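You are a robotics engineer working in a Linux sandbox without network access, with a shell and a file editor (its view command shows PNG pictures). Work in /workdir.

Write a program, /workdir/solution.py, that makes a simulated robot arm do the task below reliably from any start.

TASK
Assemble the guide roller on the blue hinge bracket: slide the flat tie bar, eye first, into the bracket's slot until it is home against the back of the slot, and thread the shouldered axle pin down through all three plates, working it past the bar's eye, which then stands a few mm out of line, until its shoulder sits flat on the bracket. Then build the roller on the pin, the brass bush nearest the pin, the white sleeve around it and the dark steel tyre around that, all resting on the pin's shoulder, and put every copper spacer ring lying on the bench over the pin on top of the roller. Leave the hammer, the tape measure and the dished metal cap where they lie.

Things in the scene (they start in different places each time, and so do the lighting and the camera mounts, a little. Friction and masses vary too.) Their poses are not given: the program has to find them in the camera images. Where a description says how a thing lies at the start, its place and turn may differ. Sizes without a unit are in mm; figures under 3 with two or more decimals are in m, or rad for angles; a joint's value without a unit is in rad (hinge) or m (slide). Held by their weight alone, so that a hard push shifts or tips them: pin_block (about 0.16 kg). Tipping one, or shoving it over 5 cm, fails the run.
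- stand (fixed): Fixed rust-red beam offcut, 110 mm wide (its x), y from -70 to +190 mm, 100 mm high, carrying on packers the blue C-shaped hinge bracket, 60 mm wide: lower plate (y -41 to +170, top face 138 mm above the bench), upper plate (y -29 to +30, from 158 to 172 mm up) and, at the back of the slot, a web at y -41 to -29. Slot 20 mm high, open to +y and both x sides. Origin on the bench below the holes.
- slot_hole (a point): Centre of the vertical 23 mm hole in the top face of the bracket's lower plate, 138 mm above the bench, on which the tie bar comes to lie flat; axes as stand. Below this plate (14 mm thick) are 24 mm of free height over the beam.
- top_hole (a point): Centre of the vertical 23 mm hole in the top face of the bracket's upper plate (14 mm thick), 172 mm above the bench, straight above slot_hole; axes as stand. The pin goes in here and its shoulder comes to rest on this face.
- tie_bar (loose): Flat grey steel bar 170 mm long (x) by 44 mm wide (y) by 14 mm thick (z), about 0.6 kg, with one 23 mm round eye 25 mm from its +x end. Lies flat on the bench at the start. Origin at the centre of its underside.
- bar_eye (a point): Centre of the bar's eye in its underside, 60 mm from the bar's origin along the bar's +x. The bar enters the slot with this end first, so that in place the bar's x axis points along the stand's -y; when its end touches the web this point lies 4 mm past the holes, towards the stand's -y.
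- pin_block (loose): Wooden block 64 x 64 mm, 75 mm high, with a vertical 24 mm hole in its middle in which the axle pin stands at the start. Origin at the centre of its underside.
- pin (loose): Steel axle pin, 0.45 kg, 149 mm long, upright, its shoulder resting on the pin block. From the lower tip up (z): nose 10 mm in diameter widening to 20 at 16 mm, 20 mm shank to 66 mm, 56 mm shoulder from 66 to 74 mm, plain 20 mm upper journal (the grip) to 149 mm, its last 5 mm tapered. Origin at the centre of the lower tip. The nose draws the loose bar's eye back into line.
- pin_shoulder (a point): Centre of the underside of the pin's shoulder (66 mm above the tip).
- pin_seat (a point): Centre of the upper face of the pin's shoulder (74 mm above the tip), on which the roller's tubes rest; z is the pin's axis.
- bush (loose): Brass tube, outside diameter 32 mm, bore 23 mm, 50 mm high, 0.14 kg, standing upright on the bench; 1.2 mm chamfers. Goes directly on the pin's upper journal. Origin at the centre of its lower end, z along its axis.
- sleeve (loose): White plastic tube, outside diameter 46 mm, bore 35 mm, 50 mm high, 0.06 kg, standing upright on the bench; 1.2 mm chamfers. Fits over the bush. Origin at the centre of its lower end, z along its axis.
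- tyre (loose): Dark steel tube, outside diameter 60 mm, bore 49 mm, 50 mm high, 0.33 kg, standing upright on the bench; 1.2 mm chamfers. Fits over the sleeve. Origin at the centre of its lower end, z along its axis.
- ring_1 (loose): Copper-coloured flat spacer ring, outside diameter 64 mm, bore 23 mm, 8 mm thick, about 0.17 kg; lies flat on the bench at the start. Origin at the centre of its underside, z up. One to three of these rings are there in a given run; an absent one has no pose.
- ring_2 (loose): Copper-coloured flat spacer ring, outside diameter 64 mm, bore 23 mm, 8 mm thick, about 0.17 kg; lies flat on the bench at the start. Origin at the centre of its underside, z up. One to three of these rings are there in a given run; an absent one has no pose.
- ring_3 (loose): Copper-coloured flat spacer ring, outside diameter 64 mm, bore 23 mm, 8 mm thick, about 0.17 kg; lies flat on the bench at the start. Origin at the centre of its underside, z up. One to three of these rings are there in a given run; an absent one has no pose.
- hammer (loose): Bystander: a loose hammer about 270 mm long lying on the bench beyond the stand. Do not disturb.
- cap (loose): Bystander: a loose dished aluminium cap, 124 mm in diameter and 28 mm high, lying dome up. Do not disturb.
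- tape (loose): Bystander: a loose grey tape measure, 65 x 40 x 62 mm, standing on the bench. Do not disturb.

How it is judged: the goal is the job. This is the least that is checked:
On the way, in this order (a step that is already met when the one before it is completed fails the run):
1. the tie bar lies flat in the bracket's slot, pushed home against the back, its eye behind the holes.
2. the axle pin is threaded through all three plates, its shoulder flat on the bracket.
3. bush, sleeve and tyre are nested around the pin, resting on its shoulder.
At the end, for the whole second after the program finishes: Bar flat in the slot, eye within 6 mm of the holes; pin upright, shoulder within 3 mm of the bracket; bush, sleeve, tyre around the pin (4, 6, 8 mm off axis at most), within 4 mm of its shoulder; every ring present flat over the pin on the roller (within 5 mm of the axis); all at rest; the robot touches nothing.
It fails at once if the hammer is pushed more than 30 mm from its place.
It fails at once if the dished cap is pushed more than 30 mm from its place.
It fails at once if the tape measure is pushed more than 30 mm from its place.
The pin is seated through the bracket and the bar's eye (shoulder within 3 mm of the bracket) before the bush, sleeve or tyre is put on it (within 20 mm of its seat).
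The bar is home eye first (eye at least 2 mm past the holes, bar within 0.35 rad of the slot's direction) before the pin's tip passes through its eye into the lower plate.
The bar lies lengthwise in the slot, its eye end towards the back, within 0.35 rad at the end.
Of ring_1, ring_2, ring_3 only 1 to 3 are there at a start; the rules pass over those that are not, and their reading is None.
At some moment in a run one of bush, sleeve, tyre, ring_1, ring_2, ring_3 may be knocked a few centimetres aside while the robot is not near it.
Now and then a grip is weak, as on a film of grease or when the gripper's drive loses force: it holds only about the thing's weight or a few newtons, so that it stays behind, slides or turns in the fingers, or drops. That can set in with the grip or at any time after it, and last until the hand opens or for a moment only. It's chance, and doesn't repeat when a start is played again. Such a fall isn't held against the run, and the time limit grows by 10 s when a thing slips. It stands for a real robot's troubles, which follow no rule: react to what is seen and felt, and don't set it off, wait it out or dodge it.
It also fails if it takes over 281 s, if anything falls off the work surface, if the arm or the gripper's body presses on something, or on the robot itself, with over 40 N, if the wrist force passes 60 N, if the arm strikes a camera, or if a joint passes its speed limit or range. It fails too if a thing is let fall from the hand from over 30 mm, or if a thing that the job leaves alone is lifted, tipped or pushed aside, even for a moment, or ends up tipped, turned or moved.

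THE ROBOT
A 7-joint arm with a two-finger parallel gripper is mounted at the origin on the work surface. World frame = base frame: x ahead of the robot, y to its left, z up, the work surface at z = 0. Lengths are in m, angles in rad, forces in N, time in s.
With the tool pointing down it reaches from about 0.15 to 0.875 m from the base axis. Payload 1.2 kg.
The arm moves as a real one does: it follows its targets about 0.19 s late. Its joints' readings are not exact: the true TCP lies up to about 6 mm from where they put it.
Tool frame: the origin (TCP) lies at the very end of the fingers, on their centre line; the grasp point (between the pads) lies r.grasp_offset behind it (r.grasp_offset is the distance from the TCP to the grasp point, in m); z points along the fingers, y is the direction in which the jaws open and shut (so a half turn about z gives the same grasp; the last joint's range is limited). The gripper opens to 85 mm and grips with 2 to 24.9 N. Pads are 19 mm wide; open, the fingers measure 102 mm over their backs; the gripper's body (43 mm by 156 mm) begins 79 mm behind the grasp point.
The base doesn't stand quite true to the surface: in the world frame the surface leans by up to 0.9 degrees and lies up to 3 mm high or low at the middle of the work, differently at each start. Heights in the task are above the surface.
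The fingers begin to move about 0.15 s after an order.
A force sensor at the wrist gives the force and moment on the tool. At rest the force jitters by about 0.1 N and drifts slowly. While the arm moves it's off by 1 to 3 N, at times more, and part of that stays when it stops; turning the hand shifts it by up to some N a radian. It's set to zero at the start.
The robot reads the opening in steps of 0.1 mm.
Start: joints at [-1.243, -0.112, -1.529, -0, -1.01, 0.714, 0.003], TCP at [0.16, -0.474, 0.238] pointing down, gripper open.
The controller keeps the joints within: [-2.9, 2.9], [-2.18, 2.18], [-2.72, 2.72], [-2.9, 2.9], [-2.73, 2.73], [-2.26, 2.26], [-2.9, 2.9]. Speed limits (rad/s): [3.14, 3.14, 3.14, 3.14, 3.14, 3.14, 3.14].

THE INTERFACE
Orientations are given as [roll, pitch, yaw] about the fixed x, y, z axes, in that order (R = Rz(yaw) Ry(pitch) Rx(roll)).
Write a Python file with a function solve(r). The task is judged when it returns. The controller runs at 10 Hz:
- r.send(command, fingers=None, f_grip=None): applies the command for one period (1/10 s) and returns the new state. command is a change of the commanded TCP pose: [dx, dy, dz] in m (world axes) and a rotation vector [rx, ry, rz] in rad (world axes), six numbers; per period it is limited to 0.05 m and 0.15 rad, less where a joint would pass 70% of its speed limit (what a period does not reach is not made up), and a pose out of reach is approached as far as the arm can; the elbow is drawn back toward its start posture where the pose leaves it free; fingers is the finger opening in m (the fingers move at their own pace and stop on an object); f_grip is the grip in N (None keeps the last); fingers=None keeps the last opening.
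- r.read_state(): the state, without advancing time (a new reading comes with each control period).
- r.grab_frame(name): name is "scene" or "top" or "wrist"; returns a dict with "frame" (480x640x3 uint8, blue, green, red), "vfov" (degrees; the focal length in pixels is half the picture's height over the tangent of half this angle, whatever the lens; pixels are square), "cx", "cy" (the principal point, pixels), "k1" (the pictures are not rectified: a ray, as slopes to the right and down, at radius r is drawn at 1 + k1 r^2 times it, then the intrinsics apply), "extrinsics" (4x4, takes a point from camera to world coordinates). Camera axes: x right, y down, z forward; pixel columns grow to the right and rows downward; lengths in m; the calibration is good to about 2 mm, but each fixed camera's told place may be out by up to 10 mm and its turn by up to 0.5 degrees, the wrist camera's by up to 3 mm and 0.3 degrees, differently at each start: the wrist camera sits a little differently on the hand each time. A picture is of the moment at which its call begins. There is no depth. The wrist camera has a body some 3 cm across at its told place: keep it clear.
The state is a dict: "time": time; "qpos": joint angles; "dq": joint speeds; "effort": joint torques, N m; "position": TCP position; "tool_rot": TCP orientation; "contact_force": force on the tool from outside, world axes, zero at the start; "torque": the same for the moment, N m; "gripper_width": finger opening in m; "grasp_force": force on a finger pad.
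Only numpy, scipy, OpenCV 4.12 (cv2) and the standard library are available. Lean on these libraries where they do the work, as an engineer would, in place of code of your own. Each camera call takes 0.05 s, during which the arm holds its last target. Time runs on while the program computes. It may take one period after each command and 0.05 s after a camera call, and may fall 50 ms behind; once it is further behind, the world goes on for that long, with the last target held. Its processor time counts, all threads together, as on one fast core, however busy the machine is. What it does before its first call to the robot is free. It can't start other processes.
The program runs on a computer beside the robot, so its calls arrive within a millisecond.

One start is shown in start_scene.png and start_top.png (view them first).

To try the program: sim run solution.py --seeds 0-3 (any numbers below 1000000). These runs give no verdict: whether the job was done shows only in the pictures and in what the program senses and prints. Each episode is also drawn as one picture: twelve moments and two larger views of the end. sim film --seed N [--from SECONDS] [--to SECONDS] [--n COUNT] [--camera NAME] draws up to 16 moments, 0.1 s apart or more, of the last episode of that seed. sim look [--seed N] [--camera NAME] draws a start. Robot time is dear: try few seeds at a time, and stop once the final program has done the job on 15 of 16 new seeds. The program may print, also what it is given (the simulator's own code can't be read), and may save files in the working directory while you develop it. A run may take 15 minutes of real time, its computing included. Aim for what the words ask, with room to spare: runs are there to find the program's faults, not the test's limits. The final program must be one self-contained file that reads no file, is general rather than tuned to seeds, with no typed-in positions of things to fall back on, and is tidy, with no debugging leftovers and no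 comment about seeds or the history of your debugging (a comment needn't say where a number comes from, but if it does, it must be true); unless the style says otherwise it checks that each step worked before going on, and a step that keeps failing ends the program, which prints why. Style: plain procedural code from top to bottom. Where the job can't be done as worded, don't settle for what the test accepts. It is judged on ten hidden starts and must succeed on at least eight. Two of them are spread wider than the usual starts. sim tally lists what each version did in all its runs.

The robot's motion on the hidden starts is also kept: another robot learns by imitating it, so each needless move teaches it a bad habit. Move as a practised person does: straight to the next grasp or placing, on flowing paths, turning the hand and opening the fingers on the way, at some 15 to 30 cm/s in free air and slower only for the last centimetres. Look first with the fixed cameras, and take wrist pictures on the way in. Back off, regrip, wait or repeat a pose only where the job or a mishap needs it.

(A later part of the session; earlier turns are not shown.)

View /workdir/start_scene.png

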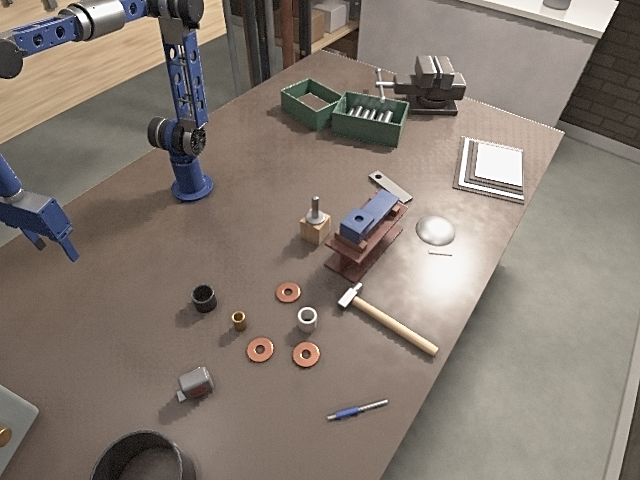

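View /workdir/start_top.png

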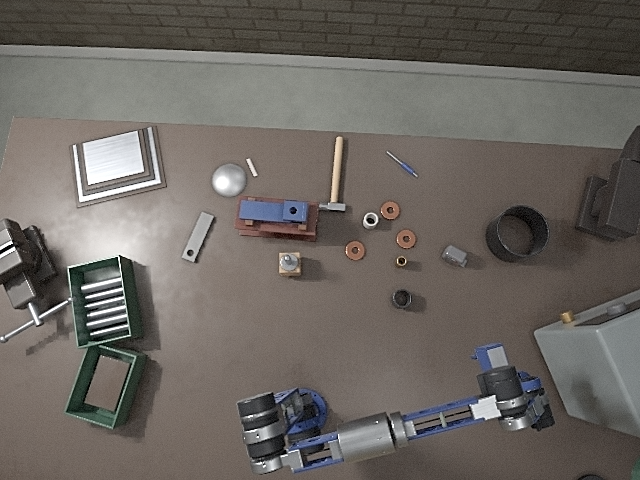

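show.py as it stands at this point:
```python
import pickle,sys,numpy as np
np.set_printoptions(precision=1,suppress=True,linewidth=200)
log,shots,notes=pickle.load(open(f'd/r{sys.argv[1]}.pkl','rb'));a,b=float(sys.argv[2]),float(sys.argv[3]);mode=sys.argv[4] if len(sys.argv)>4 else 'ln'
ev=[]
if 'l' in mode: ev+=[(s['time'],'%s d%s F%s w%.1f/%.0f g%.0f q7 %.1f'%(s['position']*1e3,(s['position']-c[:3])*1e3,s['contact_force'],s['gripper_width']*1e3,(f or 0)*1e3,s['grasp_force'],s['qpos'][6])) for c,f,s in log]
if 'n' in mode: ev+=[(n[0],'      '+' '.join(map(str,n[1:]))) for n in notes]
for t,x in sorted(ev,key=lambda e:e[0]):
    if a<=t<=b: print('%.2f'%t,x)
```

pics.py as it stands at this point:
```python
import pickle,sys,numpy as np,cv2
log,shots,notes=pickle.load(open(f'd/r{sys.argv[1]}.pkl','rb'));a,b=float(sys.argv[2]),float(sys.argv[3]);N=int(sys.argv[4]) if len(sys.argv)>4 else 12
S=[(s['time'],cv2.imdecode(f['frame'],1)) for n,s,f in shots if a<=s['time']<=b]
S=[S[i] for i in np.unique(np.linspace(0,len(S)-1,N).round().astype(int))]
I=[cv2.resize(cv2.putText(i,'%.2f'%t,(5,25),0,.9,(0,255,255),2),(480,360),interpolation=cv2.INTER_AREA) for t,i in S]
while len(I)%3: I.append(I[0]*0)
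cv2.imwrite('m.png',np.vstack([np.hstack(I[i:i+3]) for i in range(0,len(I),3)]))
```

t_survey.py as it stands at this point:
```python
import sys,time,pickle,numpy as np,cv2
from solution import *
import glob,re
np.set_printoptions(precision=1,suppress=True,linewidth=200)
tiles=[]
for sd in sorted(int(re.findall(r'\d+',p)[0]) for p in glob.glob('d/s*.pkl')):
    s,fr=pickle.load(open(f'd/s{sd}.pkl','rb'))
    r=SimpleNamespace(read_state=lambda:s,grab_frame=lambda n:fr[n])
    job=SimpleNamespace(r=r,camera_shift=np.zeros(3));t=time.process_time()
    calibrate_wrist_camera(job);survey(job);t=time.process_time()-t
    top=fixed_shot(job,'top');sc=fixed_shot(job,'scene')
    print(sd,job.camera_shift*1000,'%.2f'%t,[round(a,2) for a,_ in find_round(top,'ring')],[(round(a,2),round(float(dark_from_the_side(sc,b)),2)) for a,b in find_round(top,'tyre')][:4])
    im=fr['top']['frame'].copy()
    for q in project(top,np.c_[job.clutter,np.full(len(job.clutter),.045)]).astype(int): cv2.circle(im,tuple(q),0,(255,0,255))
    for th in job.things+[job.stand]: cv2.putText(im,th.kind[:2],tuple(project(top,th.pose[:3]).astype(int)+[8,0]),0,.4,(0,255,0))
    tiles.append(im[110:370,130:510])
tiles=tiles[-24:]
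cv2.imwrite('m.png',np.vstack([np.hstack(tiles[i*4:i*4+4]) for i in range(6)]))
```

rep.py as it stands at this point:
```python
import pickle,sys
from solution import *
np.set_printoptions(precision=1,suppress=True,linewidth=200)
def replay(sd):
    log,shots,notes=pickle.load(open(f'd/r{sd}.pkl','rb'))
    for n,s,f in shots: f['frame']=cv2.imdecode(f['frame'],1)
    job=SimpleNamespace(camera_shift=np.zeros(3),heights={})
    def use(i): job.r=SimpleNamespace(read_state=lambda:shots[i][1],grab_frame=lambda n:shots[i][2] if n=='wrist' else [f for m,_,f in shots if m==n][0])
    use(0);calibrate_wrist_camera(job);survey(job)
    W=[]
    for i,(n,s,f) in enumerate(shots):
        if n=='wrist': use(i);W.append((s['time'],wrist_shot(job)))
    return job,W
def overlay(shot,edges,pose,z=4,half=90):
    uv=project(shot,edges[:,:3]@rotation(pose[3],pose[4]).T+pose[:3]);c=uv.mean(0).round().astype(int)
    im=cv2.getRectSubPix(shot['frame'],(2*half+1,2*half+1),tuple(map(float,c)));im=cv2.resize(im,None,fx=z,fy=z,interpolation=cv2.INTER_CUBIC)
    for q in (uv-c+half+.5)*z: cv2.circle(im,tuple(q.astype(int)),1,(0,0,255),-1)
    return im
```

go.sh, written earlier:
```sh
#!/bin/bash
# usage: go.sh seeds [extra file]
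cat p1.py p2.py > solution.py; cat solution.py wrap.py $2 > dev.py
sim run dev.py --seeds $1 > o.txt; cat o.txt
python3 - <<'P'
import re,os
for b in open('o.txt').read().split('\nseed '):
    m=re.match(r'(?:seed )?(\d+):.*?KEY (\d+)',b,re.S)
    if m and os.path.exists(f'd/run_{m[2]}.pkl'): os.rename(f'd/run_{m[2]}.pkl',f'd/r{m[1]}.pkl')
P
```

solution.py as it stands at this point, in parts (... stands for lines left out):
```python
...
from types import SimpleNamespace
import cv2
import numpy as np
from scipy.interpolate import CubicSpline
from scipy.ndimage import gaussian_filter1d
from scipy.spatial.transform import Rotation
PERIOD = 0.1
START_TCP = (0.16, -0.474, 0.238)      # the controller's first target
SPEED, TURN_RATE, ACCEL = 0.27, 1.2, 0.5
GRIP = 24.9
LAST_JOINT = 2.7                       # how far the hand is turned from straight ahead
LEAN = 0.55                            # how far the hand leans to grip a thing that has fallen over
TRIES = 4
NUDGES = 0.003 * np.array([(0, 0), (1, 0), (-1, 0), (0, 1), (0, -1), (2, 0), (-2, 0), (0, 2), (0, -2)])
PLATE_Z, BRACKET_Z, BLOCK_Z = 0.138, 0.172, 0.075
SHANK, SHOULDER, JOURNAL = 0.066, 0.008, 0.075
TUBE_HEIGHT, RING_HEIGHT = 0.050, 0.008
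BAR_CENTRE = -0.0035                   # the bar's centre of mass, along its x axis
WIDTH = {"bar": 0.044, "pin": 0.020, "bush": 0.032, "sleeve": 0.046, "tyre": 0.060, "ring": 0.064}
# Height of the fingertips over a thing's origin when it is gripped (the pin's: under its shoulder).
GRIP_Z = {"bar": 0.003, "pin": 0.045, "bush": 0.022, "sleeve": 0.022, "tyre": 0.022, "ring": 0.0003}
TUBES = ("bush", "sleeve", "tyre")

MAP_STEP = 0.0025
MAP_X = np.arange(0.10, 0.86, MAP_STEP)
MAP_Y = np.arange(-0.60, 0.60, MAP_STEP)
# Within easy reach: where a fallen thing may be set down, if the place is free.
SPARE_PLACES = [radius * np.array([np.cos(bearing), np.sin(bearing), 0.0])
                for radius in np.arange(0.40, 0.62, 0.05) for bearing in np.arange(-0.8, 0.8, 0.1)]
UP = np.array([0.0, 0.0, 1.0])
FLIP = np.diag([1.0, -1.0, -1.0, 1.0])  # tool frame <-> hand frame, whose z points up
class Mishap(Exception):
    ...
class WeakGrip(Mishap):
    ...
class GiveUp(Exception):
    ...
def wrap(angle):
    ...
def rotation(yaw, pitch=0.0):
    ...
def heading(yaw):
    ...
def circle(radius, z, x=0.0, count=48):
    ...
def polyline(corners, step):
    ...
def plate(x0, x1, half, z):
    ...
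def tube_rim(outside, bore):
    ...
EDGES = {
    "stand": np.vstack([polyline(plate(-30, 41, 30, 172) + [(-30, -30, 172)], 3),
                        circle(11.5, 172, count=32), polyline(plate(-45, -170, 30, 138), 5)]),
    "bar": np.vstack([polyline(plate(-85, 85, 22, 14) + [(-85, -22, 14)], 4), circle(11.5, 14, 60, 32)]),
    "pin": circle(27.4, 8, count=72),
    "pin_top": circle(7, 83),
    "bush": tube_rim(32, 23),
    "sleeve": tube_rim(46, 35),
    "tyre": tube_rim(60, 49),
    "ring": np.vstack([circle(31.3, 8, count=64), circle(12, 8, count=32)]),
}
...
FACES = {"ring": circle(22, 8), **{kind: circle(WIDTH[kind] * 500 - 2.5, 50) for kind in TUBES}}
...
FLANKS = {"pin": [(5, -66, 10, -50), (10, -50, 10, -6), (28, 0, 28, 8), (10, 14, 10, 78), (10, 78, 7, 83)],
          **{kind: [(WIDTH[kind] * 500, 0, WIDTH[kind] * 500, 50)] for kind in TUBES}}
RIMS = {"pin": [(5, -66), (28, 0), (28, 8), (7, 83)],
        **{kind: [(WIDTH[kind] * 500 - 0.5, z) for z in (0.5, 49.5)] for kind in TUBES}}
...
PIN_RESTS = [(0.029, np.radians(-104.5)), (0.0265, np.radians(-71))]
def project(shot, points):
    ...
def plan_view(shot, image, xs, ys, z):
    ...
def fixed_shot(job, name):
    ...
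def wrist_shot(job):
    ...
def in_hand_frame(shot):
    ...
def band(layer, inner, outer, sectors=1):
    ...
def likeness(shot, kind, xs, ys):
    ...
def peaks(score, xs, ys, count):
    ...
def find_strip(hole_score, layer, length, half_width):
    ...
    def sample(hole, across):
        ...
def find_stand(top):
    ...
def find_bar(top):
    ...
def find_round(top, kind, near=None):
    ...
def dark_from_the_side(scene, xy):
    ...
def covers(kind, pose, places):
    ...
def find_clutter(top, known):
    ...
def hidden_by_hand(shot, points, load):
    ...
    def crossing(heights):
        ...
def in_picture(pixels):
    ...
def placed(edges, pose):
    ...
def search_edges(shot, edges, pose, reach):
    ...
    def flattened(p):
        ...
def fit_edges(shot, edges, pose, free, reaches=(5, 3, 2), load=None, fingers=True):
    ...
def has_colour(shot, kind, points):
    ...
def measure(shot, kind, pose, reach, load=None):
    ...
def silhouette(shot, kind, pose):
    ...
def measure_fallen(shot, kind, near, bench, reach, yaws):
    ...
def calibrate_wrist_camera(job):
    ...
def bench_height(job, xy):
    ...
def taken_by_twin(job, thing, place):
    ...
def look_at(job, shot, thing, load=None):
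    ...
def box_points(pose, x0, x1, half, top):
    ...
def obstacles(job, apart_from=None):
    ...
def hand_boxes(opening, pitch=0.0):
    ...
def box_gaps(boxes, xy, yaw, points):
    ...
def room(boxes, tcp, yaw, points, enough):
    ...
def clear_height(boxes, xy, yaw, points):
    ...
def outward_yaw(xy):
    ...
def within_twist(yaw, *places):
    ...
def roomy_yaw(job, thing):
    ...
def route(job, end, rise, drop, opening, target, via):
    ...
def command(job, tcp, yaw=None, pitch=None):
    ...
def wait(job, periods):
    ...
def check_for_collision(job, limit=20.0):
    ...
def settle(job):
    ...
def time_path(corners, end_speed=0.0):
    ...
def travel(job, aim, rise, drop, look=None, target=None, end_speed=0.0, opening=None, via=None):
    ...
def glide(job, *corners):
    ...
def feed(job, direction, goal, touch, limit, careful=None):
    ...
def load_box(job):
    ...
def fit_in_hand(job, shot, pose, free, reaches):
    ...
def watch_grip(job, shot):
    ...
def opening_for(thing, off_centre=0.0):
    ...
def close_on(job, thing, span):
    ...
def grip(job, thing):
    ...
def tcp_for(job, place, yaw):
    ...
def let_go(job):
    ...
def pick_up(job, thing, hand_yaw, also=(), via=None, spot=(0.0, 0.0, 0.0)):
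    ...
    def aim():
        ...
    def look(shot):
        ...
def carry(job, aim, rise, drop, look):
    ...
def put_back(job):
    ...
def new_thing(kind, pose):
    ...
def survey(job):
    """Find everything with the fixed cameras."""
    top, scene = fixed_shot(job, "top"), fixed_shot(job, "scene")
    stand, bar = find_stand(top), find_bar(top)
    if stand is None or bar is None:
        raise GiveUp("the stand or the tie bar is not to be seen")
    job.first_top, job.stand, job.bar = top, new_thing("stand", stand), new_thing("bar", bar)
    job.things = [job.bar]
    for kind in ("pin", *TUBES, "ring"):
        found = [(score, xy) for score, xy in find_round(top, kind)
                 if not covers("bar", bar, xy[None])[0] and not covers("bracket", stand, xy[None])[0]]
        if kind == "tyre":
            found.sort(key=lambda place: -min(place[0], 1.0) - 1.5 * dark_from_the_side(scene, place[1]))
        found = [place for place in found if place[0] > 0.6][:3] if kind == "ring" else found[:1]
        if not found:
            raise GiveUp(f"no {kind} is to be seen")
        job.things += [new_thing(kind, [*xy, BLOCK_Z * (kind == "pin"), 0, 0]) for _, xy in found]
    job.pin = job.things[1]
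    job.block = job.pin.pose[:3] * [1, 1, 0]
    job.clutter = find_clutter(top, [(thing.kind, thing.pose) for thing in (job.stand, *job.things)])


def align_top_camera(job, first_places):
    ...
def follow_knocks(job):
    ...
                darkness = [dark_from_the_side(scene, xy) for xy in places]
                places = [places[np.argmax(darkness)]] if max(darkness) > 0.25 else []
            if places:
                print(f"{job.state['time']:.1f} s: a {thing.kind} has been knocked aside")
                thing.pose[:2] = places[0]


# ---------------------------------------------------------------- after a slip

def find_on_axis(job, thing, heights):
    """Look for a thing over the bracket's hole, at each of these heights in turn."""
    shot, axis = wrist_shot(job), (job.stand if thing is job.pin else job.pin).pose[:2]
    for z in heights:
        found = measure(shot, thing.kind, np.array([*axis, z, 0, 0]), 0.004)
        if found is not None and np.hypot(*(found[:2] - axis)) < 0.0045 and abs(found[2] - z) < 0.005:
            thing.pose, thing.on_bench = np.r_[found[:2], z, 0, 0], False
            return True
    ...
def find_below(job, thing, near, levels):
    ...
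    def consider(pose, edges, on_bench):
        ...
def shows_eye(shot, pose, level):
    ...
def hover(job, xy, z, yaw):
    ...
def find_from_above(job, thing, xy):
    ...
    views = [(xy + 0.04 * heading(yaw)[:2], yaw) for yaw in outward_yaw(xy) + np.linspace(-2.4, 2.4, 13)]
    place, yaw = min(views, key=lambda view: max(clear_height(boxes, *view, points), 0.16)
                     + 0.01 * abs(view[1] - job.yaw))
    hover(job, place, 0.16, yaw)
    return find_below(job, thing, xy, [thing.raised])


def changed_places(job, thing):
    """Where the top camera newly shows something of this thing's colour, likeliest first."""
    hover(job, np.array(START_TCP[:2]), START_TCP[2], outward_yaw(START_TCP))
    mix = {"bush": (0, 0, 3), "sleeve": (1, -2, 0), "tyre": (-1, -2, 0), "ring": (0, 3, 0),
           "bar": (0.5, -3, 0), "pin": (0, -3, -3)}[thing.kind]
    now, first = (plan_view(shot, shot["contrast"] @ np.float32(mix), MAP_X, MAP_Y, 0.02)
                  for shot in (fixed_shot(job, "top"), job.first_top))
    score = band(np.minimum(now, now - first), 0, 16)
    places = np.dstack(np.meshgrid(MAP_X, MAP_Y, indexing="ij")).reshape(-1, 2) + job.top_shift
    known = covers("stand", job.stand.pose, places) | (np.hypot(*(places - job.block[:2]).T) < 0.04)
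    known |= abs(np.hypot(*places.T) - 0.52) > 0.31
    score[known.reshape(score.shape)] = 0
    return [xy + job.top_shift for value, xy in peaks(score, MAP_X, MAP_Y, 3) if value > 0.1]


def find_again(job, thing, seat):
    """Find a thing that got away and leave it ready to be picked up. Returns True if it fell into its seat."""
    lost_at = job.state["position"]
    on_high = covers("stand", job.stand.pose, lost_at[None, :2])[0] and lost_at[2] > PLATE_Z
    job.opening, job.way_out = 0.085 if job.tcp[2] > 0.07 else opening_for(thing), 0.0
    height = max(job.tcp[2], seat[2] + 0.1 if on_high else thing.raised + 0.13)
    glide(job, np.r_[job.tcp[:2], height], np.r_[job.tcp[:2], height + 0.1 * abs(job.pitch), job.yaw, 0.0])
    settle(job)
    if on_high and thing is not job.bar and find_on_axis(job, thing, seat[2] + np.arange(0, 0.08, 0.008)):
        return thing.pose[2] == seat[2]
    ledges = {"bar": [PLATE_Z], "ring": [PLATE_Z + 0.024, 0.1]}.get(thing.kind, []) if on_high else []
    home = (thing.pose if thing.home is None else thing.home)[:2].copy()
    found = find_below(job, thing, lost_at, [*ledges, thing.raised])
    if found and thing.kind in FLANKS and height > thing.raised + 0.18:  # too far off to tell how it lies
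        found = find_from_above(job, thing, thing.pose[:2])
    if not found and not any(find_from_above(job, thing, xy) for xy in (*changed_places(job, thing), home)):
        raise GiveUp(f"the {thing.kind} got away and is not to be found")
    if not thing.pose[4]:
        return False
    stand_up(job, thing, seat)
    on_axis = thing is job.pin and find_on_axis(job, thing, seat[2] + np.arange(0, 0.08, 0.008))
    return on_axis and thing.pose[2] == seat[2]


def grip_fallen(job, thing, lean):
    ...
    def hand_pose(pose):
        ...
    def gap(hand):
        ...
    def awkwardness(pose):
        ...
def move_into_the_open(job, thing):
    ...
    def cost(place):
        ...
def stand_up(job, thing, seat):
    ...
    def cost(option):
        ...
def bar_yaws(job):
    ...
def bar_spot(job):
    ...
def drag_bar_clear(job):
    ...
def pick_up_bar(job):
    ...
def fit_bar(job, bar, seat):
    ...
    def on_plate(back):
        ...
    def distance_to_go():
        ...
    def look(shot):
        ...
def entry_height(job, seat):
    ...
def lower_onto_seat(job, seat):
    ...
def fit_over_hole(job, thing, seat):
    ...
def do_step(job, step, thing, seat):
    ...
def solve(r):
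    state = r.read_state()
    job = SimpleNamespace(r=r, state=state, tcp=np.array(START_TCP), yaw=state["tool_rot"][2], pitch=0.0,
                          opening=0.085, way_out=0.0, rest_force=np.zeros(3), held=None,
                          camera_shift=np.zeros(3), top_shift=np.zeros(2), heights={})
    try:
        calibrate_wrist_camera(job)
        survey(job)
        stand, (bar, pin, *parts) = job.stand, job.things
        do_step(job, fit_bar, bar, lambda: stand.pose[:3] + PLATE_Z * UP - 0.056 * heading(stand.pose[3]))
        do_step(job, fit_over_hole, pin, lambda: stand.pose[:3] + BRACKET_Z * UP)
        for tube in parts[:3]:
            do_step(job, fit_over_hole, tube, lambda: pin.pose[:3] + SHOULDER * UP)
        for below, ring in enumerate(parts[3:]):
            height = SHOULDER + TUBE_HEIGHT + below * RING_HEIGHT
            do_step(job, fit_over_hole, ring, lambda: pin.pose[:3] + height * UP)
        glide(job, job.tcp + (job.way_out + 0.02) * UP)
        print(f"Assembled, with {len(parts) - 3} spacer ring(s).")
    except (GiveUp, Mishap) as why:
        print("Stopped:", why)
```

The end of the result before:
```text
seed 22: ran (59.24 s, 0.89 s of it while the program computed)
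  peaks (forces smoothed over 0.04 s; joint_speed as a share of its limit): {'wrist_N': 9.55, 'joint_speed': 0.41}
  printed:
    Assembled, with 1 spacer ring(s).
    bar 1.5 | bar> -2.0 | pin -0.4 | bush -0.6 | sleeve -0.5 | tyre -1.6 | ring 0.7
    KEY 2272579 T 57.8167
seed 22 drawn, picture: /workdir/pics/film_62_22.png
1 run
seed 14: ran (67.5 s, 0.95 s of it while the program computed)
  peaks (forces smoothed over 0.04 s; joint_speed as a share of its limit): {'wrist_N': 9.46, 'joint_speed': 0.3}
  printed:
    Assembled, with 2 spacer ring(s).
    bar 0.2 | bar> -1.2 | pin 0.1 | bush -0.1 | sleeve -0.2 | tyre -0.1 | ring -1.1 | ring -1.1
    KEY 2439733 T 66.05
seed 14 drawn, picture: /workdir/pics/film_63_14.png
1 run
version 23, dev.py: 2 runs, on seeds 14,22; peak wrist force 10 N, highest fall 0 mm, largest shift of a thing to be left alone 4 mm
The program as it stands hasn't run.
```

```bash
cd /workdir && python3 show.py 22 3.8 8 l | cut -c1-120; python3 pics.py 22 3.5 8 9; python3 - <<'E'
import pickle
print([ (k,v) for k,v in pickle.load(open('d/s0.pkl','rb'))[0].items() if 'off' in k])
E
grep -rn "grasp_offset" *.py | head -5
```

View /workdir/m.png

```text
3.87 [478.6  54.6 251.1] d[ -8.8 -48.8  -0.9] F[ 0.6 -0.6  0.2] w84.6/85 g0 q7 0.0
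3.97 [481.2  84.9 251.1] d[ -8.2 -45.4  -0.9] F[0.5 1.6 0.9] w84.6/85 g0 q7 0.0
4.12 [484.6 121.6 251.2] d[ -4.  -47.2   0.1] F[ 0.3 -0.7  0.2] w84.6/85 g0 q7 0.0
4.27 [485.9 155.1 250.5] d[ -1.3 -46.7   1.3] F[-0.4  3.2  0. ] w84.6/85 g0 q7 0.0
4.42 [483.8 190.6 249. ] d[ -2.  -36.1   6.3] F[-0.3  0.4 -0.4] w84.6/85 g0 q7 -0.0
4.57 [481.7 219.5 244. ] d[ -2.5 -31.1  23.2] F[ 0.  -0.1  0.6] w84.6/85 g0 q7 -0.0
4.72 [484.3 243.4 230.7] d[  2.9 -35.5  38.4] F[0.6 0.1 0.7] w84.6/85 g0 q7 -0.0
4.87 [483.  268.6 205.2] d[  5.3 -38.6  41.1] F[0.6 1.  0.9] w84.6/85 g0 q7 -0.1
5.02 [479.5 297.5 176.6] d[  6.  -35.1  37.5] F[0.7 0.8 0.6] w84.6/85 g0 q7 -0.1
5.17 [473.3 325.3 149.9] d[  3.6 -28.   32.2] F[-0.5  0.4 -0.9] w84.6/85 g0 q7 -0.1
5.32 [470.4 347.4 126.6] d[  2.2 -14.5  32.2] F[ 0.1  1.  -0.9] w84.6/85 g0 q7 -0.1
5.47 [467.9 358.9 103.3] d[-0.5 -3.6 38.4] F[0.4 0.3 0.4] w84.6/85 g0 q7 -0.1
5.62 [468.3 362.4  75.7] d[-0.1 -0.3 34.9] F[0.2 0.4 0.5] w84.6/85 g0 q7 -0.1
5.77 [467.9 362.1  50. ] d[-0.5 -0.7 27.7] F[-0.1  0.2  0.1] w84.6/85 g0 q7 -0.1
5.92 [468.  362.3  29.8] d[-0.4 -0.5 20.4] F[0.1 0.3 0.1] w84.6/85 g0 q7 -0.1
6.02 [468.2 362.6  19.3] d[-0.2 -0.2 15.3] F[-0.1  0.5 -0. ] w84.6/85 g0 q7 -0.1
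6.12 [468.2 362.7  10.4] d[-0.2 -0.   9. ] F[-0.1  0.3  0.1] w84.6/85 g0 q7 -0.1
6.22 [467.6 362.4   5.1] d[-0.8 -0.4  4.8] F[-0.   0.   0.2] w84.6/85 g0 q7 -0.1
6.32 [467.9 362.8   2.6] d[-0.5 -0.   2.3] F[0.2 0.1 0.5] w84.6/0 g0 q7 -0.1
6.42 [468.  362.9   1.6] d[-0.4  0.1  1.3] F[0.3 0.2 0.1] w81.8/0 g0 q7 -0.1
6.52 [469.6 361.5   1.3] d[ 1.3 -1.3  1. ] F[ 0.4 -0.3 -0.1] w70.5/0 g0 q7 -0.1
6.62 [472.6 358.5   1.2] d[ 4.3 -4.3  0.9] F[ 1.5 -1.9  0.6] w57.7/0 g1 q7 -0.1
6.72 [471.1 360.8   1.2] d[ 2.7 -1.9  0.9] F[ 0.5 -0.2  0.5] w44.8/0 g0 q7 -0.1
6.82 [469.5 362.8   1.2] d[1.2 0.  0.9] F[ 0.6 -0.3  1. ] w43.8/0 g25 q7 -0.1
6.92 [469.5 362.8   1.2] d[1.2 0.  0.9] F[ 0.6 -0.3  1.1] w43.8/0 g25 q7 -0.1
7.07 [469.5 362.8   1.2] d[ 1.1  0.  -0.7] F[ 1.  -0.5  1.2] w43.8/0 g25 q7 -0.1
7.17 [469.2 362.9   1.2] d[ 0.9  0.2 -4.2] F[ 1.5 -0.1  1.1] w43.6/0 g25 q7 -0.1
7.27 [468.  362.7   1.2] d[ -0.4  -0.1 -11.1] F[1.7 0.7 0.3] w43.8/0 g25 q7 -0.1
7.42 [459.7 360.4   3.1] d[ -8.7  -2.4 -28.6] F[ 0.3 -0.5 -6.4] w43.6/0 g25 q7 -0.1
7.52 [458.  360.9  13.2] d[-10.6  -1.6 -37.5] F[-0.9 -0.3 -6.1] w43.6/0 g25 q7 -0.1
7.62 [462.3 364.8  32.8] d[ -9.6   5.3 -37.9] F[-0.5  0.3 -5.6] w43.6/0 g25 q7 -0.1
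7.72 [467.9 364.7  54.8] d[-12.4  12.8 -36.9] F[ 0.6  1.2 -4.5] w43.6/0 g25 q7 -0.1
7.87 [475.1 355.6  83.8] d[-20.3  17.5 -42.4] F[-0.1  0.1 -5.1] w43.6/0 g25 q7 -0.2
7.97 [482.9 348.  103.9] d[-22.9  19.3 -42.7] F[-0.3  1.3 -5.8] w43.6/0 g25 q7 -0.2
[]
dev.py:1311:    def __init__(s,r): s.r=r; s.grasp_offset=r.grasp_offset; s.log=[]; s.shots=[]; s.cmd=np.array([*START_TCP,0.]); s.notes=[]; s.fl=[]
wrap.py:7:    def __init__(s,r): s.r=r; s.grasp_offset=r.grasp_offset; s.log=[]; s.shots=[]; s.cmd=np.array([*START_TCP,0.]); s.notes=[]; s.fl=[]
```

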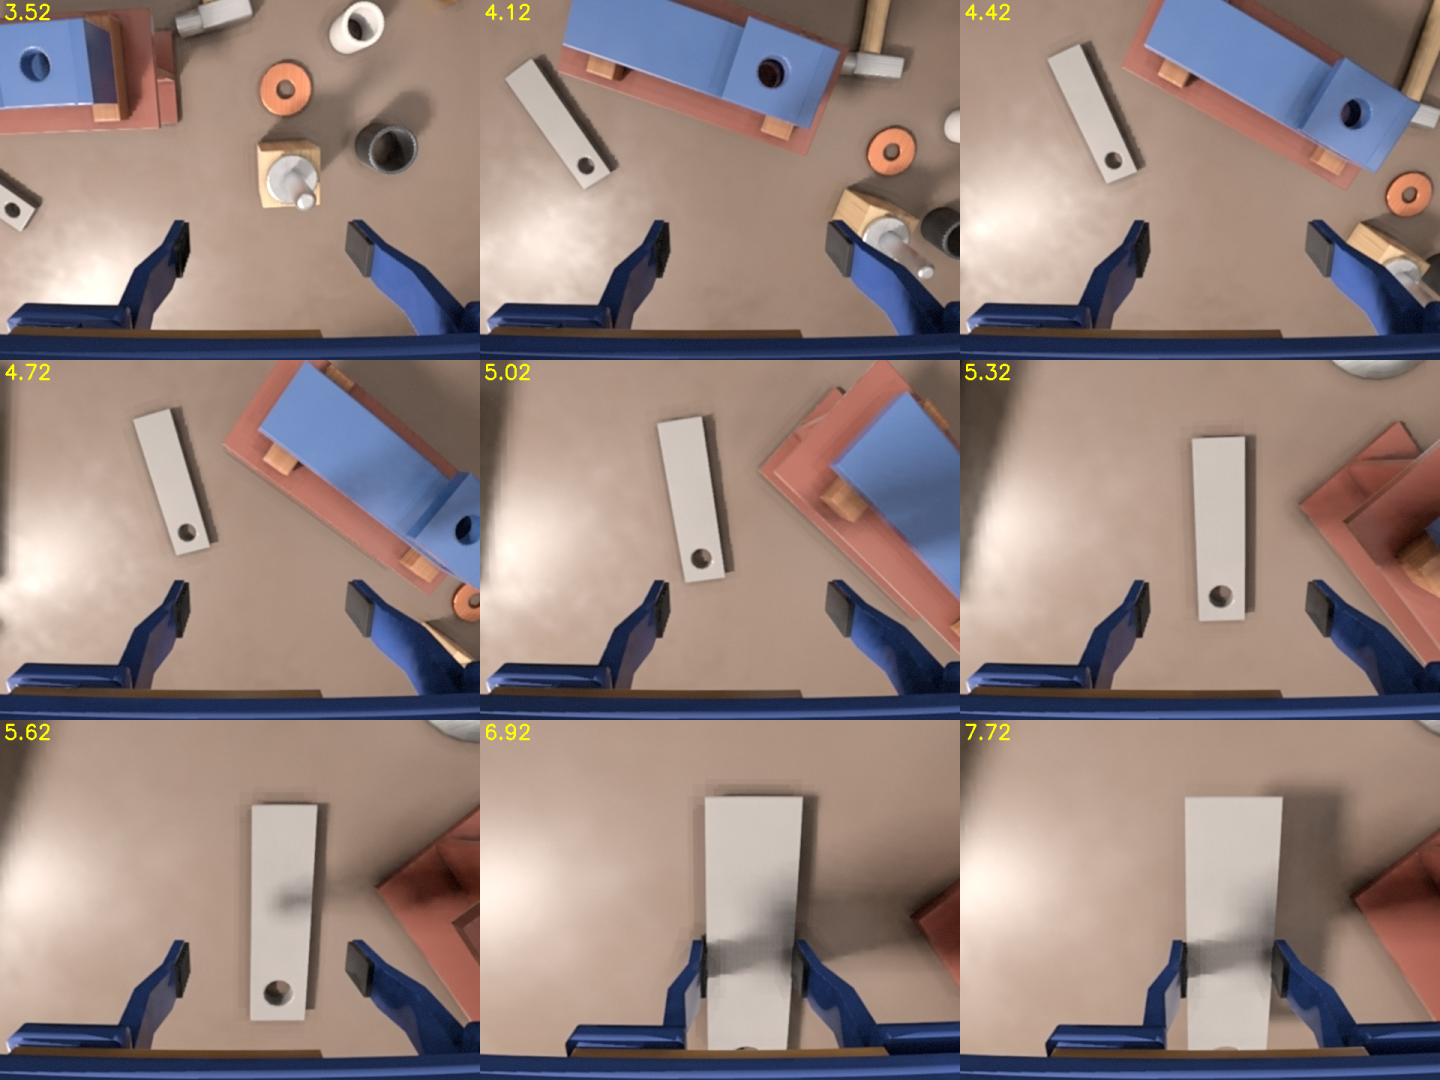

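```bash
cd /workdir && cat > x_rig.py <<'E'
# development only: force the bar drag, then topple the sleeve gently and force the cramped path
def bar_spot(job): return (BAR_CENTRE+0.06,0.01,0.)
_gf=grip_fallen;_seen=set()
def grip_fallen(job,thing,lean):
    if lean and thing.kind not in _seen: _seen.add(thing.kind); print('forced cramped',thing.kind); return False
    return _gf(job,thing,lean)
_ds=do_step
def do_step(job,step,thing,seat):
    if thing.kind=='bar': return _ds(job,step,thing,seat)
    t=job.things[3]; follow_knocks(job); pick_up(job,t,lambda:roomy_yaw(job,t)); P=obstacles(job)
    p=max(SPARE_PLACES,key=lambda p:min(np.hypot(*(P-p).T[:2]).min(),.14)-.1*np.hypot(*(p-job.tcp)[:2])); y=min((outward_yaw(p)+k for k in(-1.3,1.3)),key=lambda y:abs(y-job.yaw))
    glide(job,np.r_[job.tcp[:2],.16],np.r_[p[:2],.16,y,.95],np.r_[p[:2],.037,y,.95]); wait(job,4); let_go(job); wait(job,5)
    glide(job,np.r_[p[:2],.14],np.r_[p[:2],.15,y,0])
    print('found',find_again(job,t,job.stand.pose[:3]+.18*UP),t.pose,job.state['time'])
    pick_up(job,t,lambda:roomy_yaw(job,t)); print('upright again',job.grip,job.state['time']); raise GiveUp('test over')
E
./go.sh 14 x_rig.py; sim tally | tail -2
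```

```text
seed 14: ran (56.18 s, 1.12 s of it while the program computed)
  peaks (forces smoothed over 0.04 s; joint_speed as a share of its limit): {'wrist_N': 9.53, 'joint_speed': 0.46}
  printed:
      fallen 28.1 [ 0.3566 -0.1037  0.0241  1.5267 -1.5708]
    forced cramped sleeve
      fallen 30.6 [ 0.3571 -0.1012  0.0238  1.5323 -1.5708]
      fallen 40.8 [ 0.3828 -0.0942  0.0238  1.5302 -1.5708]
    found False [ 0.3674 -0.1563 -0.      1.6416  0.    ] 52.95
    upright again [-0.0006 -0.0005 -0.0226  0.      0.    ] 54.75
    Stopped: test over
    bar -0.1 | bar> -1.4 | sleeve 0.8 | sleeve -1.2
    KEY 2439733 T 54.8
seed 14 drawn, picture: /workdir/pics/film_64_14.png
1 run
version 24, dev.py: 1 runs, on seeds 14; peak wrist force 10 N, highest fall 3 mm, largest shift of a thing to be left alone 0 mm
The program as it stands hasn't run.
```

```bash
cd /workdir && python3 - <<'E'
s=open('p2.py').read()
def rep(a,b):
    global s
    assert s.count(a)==1,a
    s=s.replace(a,b)
rep('''

# ---------------------------------------------------------------- after a slip
''','''

def next_ring(job):
    """A ring that still lies on the bench, or None. Once the known ones are gone, it looks for any it missed."""
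    for thing in job.things:
        if thing.kind == "ring" and thing.on_bench:
            return thing
    for score, xy in find_round(fixed_shot(job, "top"), "ring"):
        if score > 0.6 and np.hypot(*(xy - job.stand.pose[:2])) > 0.15:
            job.things.append(new_thing("ring", [*(xy + job.top_shift), 0, 0, 0]))
            return job.things[-1]
    return None


# ---------------------------------------------------------------- after a slip
''')
a=s.index("        stand, (bar, pin, *parts)"); b=s.index("    except (GiveUp, Mishap) as why")
s=s[:a]+'''        stand, (bar, pin, *tubes) = job.stand, job.things[:5]
        do_step(job, fit_bar, bar, lambda: stand.pose[:3] + PLATE_Z * UP - 0.056 * heading(stand.pose[3]))
        do_step(job, fit_over_hole, pin, lambda: stand.pose[:3] + BRACKET_Z * UP)
        for tube in tubes:
            do_step(job, fit_over_hole, tube, lambda: pin.pose[:3] + SHOULDER * UP)
        rings = 0
        while rings < MOST_RINGS and (ring := next_ring(job)):
            height = SHOULDER + TUBE_HEIGHT + rings * RING_HEIGHT
            do_step(job, fit_over_hole, ring, lambda: pin.pose[:3] + height * UP)
            rings += 1
        glide(job, job.tcp + (job.way_out + 0.02) * UP)
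        print(f"Assembled, with {rings} spacer ring(s).")
'''+s[b:]
rep('''if place[0] > 0.6][:3] if''','''if place[0] > 0.6][:MOST_RINGS] if''')
open('p2.py','w').write(s)
s=open('p1.py').read()
rep('''TUBES = ("bush", "sleeve", "tyre")
''','''TUBES = ("bush", "sleeve", "tyre")
MOST_RINGS = 3
''')
open('p1.py','w').write(s)
E
cat p1.py p2.py > solution.py; awk 'length>120{print FILENAME":"FNR": "length}' solution.py; python3 t_survey.py | cut -c1-170
python3 - <<'E'
import ast,re
s=open('/workdir/solution.py').read();t=ast.parse(s)
names=[n.name for n in t.body if isinstance(n,(ast.FunctionDef,ast.ClassDef))]+[x.id for n in t.body if isinstance(n,ast.Assign) for x in ast.walk(n.targets[0]) if isinstance(x,ast.Name)]
print('unused',[n for n in names if len(re.findall(r'\b'+n+r'\b',s))<2])
for f in t.body:
    if isinstance(f,ast.FunctionDef):
        st={x.id for x in ast.walk(f) if isinstance(x,ast.Name) and isinstance(x.ctx,ast.Store)}|{a.arg for a in f.args.args};ld={x.id for x in ast.walk(f) if isinstance(x,ast.Name) and isinstance(x.ctx,ast.Load)}
        if st-ld-{'_'}: print(f.name,st-ld-{'_'})
E
```

```text
0 [-1.8 -0.6 -1.9] 0.77 [0.97, 0.91, 0.88] [(0.91, 0.57), (0.75, 0.08), (0.59, 0.25), (0.52, 0.22)]
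1 [-1.7  2.3 -1.2] 0.76 [0.92, 0.86, 0.53] [(1.24, 0.98), (0.73, 0.56), (0.71, 0.38), (0.59, 0.17)]
2 [-2.8 -0.2 -0.2] 0.75 [0.95, 0.92] [(1.14, 1.0), (0.53, 0.24), (0.44, 0.6), (0.4, 0.16)]
3 [-0.2  0.2 -2.3] 0.74 [0.93, 0.89, 0.86] [(1.17, 0.89), (0.74, 0.23), (0.59, 0.26), (0.51, 0.16)]
4 [0.2 0.2 1.2] 0.74 [0.81, 0.78] [(0.81, 0.66), (0.55, 0.24), (0.54, 0.25), (0.46, 0.06)]
5 [ 1.6 -0.4  0.6] 0.75 [0.86, 0.82] [(1.34, 0.9), (0.87, 0.09), (0.68, 0.35), (0.57, 0.3)]
6 [-0.4 -0.7 -3.4] 0.74 [0.79, 0.77, 0.74] [(1.01, 0.68), (0.5, 0.36), (0.49, 0.34)]
7 [-0.6  1.1 -1.6] 0.75 [0.89, 0.85] [(1.12, 0.69), (0.73, 0.04), (0.7, 0.35), (0.54, 0.69)]
8 [-1.3  1.4 -1.5] 0.76 [1.0, 0.96, 0.94] [(1.46, 0.57), (0.7, 0.22), (0.51, 0.13), (0.51, -0.01)]
9 [-0.5 -0.9 -1.1] 0.76 [0.83, 0.82, 0.79] [(1.46, 0.98), (0.67, 0.23), (0.51, 0.19), (0.47, 0.56)]
10 [-1.9  2.3  0.6] 0.71 [0.85, 0.83] [(0.84, 0.6), (0.46, 0.13), (0.43, 0.24)]
11 [-2.7 -0.5  0. ] 0.72 [0.91, 0.83] [(1.28, 0.88), (0.57, 0.25)]
12 [ 0.4  0.6 -2.5] 0.70 [1.03, 0.99, 0.96] [(1.22, 0.92), (0.65, 0.33), (0.64, 0.05), (0.57, 0.38)]
13 [-0.6 -1.2 -1.9] 0.68 [0.96, 0.94, 0.94] [(0.91, 0.96), (0.68, 0.33), (0.49, 0.08), (0.48, 0.3)]
14 [-1.7 -0.4 -0.8] 0.70 [0.92, 0.89] [(1.17, 0.53), (0.74, 0.29), (0.68, 0.09), (0.61, 0.09)]
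15 [-0.2  3.  -2.5] 0.71 [0.87, 0.83] [(0.76, 0.07), (0.68, 0.84), (0.51, 0.38), (0.5, 0.22)]
16 [-2.2  0.8 -2. ] 0.70 [1.02, 0.98, 0.94] [(1.73, 1.05), (1.11, 0.06), (0.84, 0.06), (0.72, 0.77)]
17 [ 1.3  0.9 -2.7] 0.71 [0.82, 0.82] [(0.86, 0.93), (0.49, -0.02), (0.48, 0.35)]
18 [-2.2 -0.1 -2.9] 0.72 [0.94, 0.9] [(0.93, 0.69), (0.6, 0.05), (0.51, 0.24), (0.47, 0.13)]
19 [-1.2  1.8 -0.5] 0.72 [1.05, 1.02] [(0.79, 0.85), (0.62, 0.3), (0.55, 0.55), (0.44, 0.57)]
20 [-0.3  0.2 -1.9] 0.75 [0.85] [(0.82, 0.84), (0.66, 0.32), (0.61, 0.25), (0.44, 0.11)]
21 [ 0.6  0.3 -1.7] 0.74 [0.84, 0.81] [(0.91, 0.87), (0.53, 0.05), (0.53, 0.55), (0.49, 0.72)]
22 [-1.3 -0.2  0.3] 0.71 [0.89] [(1.1, 0.34), (0.6, 0.29), (0.52, 0.28)]
23 [-1.   0.1 -3.3] 0.76 [0.95, 0.89, 0.88] [(1.18, 0.74), (1.05, 0.11), (0.58, 0.19), (0.57, 0.34)]
unused []
```

```bash
cd /workdir && python3 - <<'E'
s=open('p2.py').read()
a=s.index("def changed_places"); b=s.index("def find_again")
s=s[:a]+'''def likely_places(job, thing):
    """With the arm out of the way: where the top camera newly shows this thing's colour, then where its shape."""
    hover(job, np.array(START_TCP[:2]), START_TCP[2], outward_yaw(START_TCP))
    top = fixed_shot(job, "top")
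    mix = {"bush": (0, 0, 3), "sleeve": (1, -2, 0), "tyre": (-1, -2, 0), "ring": (0, 3, 0),
           "bar": (0.5, -3, 0), "pin": (0, -3, -3)}[thing.kind]
    now, first = (plan_view(shot, shot["contrast"] @ np.float32(mix), MAP_X, MAP_Y, 0.02)
                  for shot in (top, job.first_top))
    places = np.dstack(np.meshgrid(MAP_X, MAP_Y, indexing="ij")).reshape(-1, 2) + job.top_shift
    barred = covers("stand", job.stand.pose, places) | (np.hypot(*(places - job.block[:2]).T) < 0.04)
    allowed = ~(barred | (abs(np.hypot(*places.T) - 0.52) > 0.31)).reshape(now.shape)
    found = [xy for value, xy in peaks(allowed * band(np.minimum(now, now - first), 0, 16), MAP_X, MAP_Y, 3)
             if value > 0.1]
    if thing.kind in TUBES:
        found += [xy for value, xy in peaks(allowed * likeness(top, thing.kind, MAP_X, MAP_Y), MAP_X, MAP_Y, 3)
                  if value > 0.5]
    return [xy + job.top_shift for xy in found]


'''+s[b:]
s=s.replace("changed_places(job","likely_places(job")
open('p2.py','w').write(s)
E
cat p1.py p2.py > solution.py; awk 'length>120{print FILENAME":"FNR": "length}' solution.py; cat > t_lp.py <<'E'
from rep import *
import solution as S
job,W=replay(103); log,shots,notes=pickle.load(open('d/r103.pkl','rb'))
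f=[f for n,s,f in shots if n=='top' and 48<s['time']<50][0]; f['frame']=cv2.imdecode(f['frame'],1)
job.r=SimpleNamespace(grab_frame=lambda n:f); job.top_shift=np.zeros(2); S.hover=lambda *a:None
for t in job.things: print(t.kind,np.array(likely_places(job,t)).tolist())
E
python3 t_lp.py | cut -c1-200 && sim run solution.py --seeds 100-103
```

```text
bar [[0.6850000000000005, -0.047500000000011755]]
pin [[0.18500000000000008, -0.5825000000000004], [0.3975000000000003, -0.23000000000000786], [0.2175000000000001, -0.5675000000000007]]
bush [[0.6275000000000005, -0.15500000000000946], [0.6225000000000004, -0.19000000000000872], [0.6600000000000005, -0.17000000000000914]]
sleeve [[0.6850000000000005, -0.047500000000011755]]
tyre [[0.41000000000000025, -0.25500000000000733], [0.3800000000000002, -0.23500000000000776], [0.3775000000000003, -0.270000000000007], [0.5550000000000004, -0.6], [0.39000000000000024, -0.2450000000
ring [[0.6275000000000005, -0.15500000000000946], [0.6525000000000004, -0.18000000000000893], [0.36250000000000027, -0.1625000000000093]]
ring [[0.6275000000000005, -0.15500000000000946], [0.6525000000000004, -0.18000000000000893], [0.36250000000000027, -0.1625000000000093]]
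ring [[0.6275000000000005, -0.15500000000000946], [0.6525000000000004, -0.18000000000000893], [0.36250000000000027, -0.1625000000000093]]
seed 100: ran (33.07 s, 1.57 s of it while the program computed)
  peaks (forces smoothed over 0.04 s; joint_speed as a share of its limit): {'wrist_N': 8.06, 'joint_speed': 0.4}
  printed:
    15.0 s: the bar is not home yet
    16.3 s: the fingers did not close on the bar
    27.0 s: the bar is not home yet
    28.4 s: the bar is not home yet
    29.7 s: the bar is not home yet
    31.0 s: the bar is not home yet
    Stopped: the bar does not slide home
seed 101: ran (72.58 s, 0.78 s of it while the program computed)
  peaks (forces smoothed over 0.04 s; joint_speed as a share of its limit): {'wrist_N': 9.6, 'joint_speed': 0.42}
  printed:
    20.0 s: a tyre has been knocked aside
    Assembled, with 3 spacer ring(s).
seed 102: ran (61.1 s, 0.85 s of it while the program computed)
  peaks (forces smoothed over 0.04 s; joint_speed as a share of its limit): {'wrist_N': 8.58, 'joint_speed': 0.48}
  printed:
    21.8 s: a tyre has been knocked aside
    53.4 s: the grip gave way before the lift
    Assembled, with 1 spacer ring(s).
seed 103: ran (58.89 s, 0.84 s of it while the program computed)
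  peaks (forces smoothed over 0.04 s; joint_speed as a share of its limit): {'wrist_N': 10.14, 'joint_speed': 0.26}
  printed:
    29.7 s: a tyre has been knocked aside
    Assembled, with 1 spacer ring(s).
seed 100 drawn, picture: /workdir/pics/film_68_100.png
seed 101 drawn, picture: /workdir/pics/film_68_101.png
seed 102 drawn, picture: /workdir/pics/film_68_102.png
seed 103 drawn, picture: /workdir/pics/film_68_103.png
4 run
```

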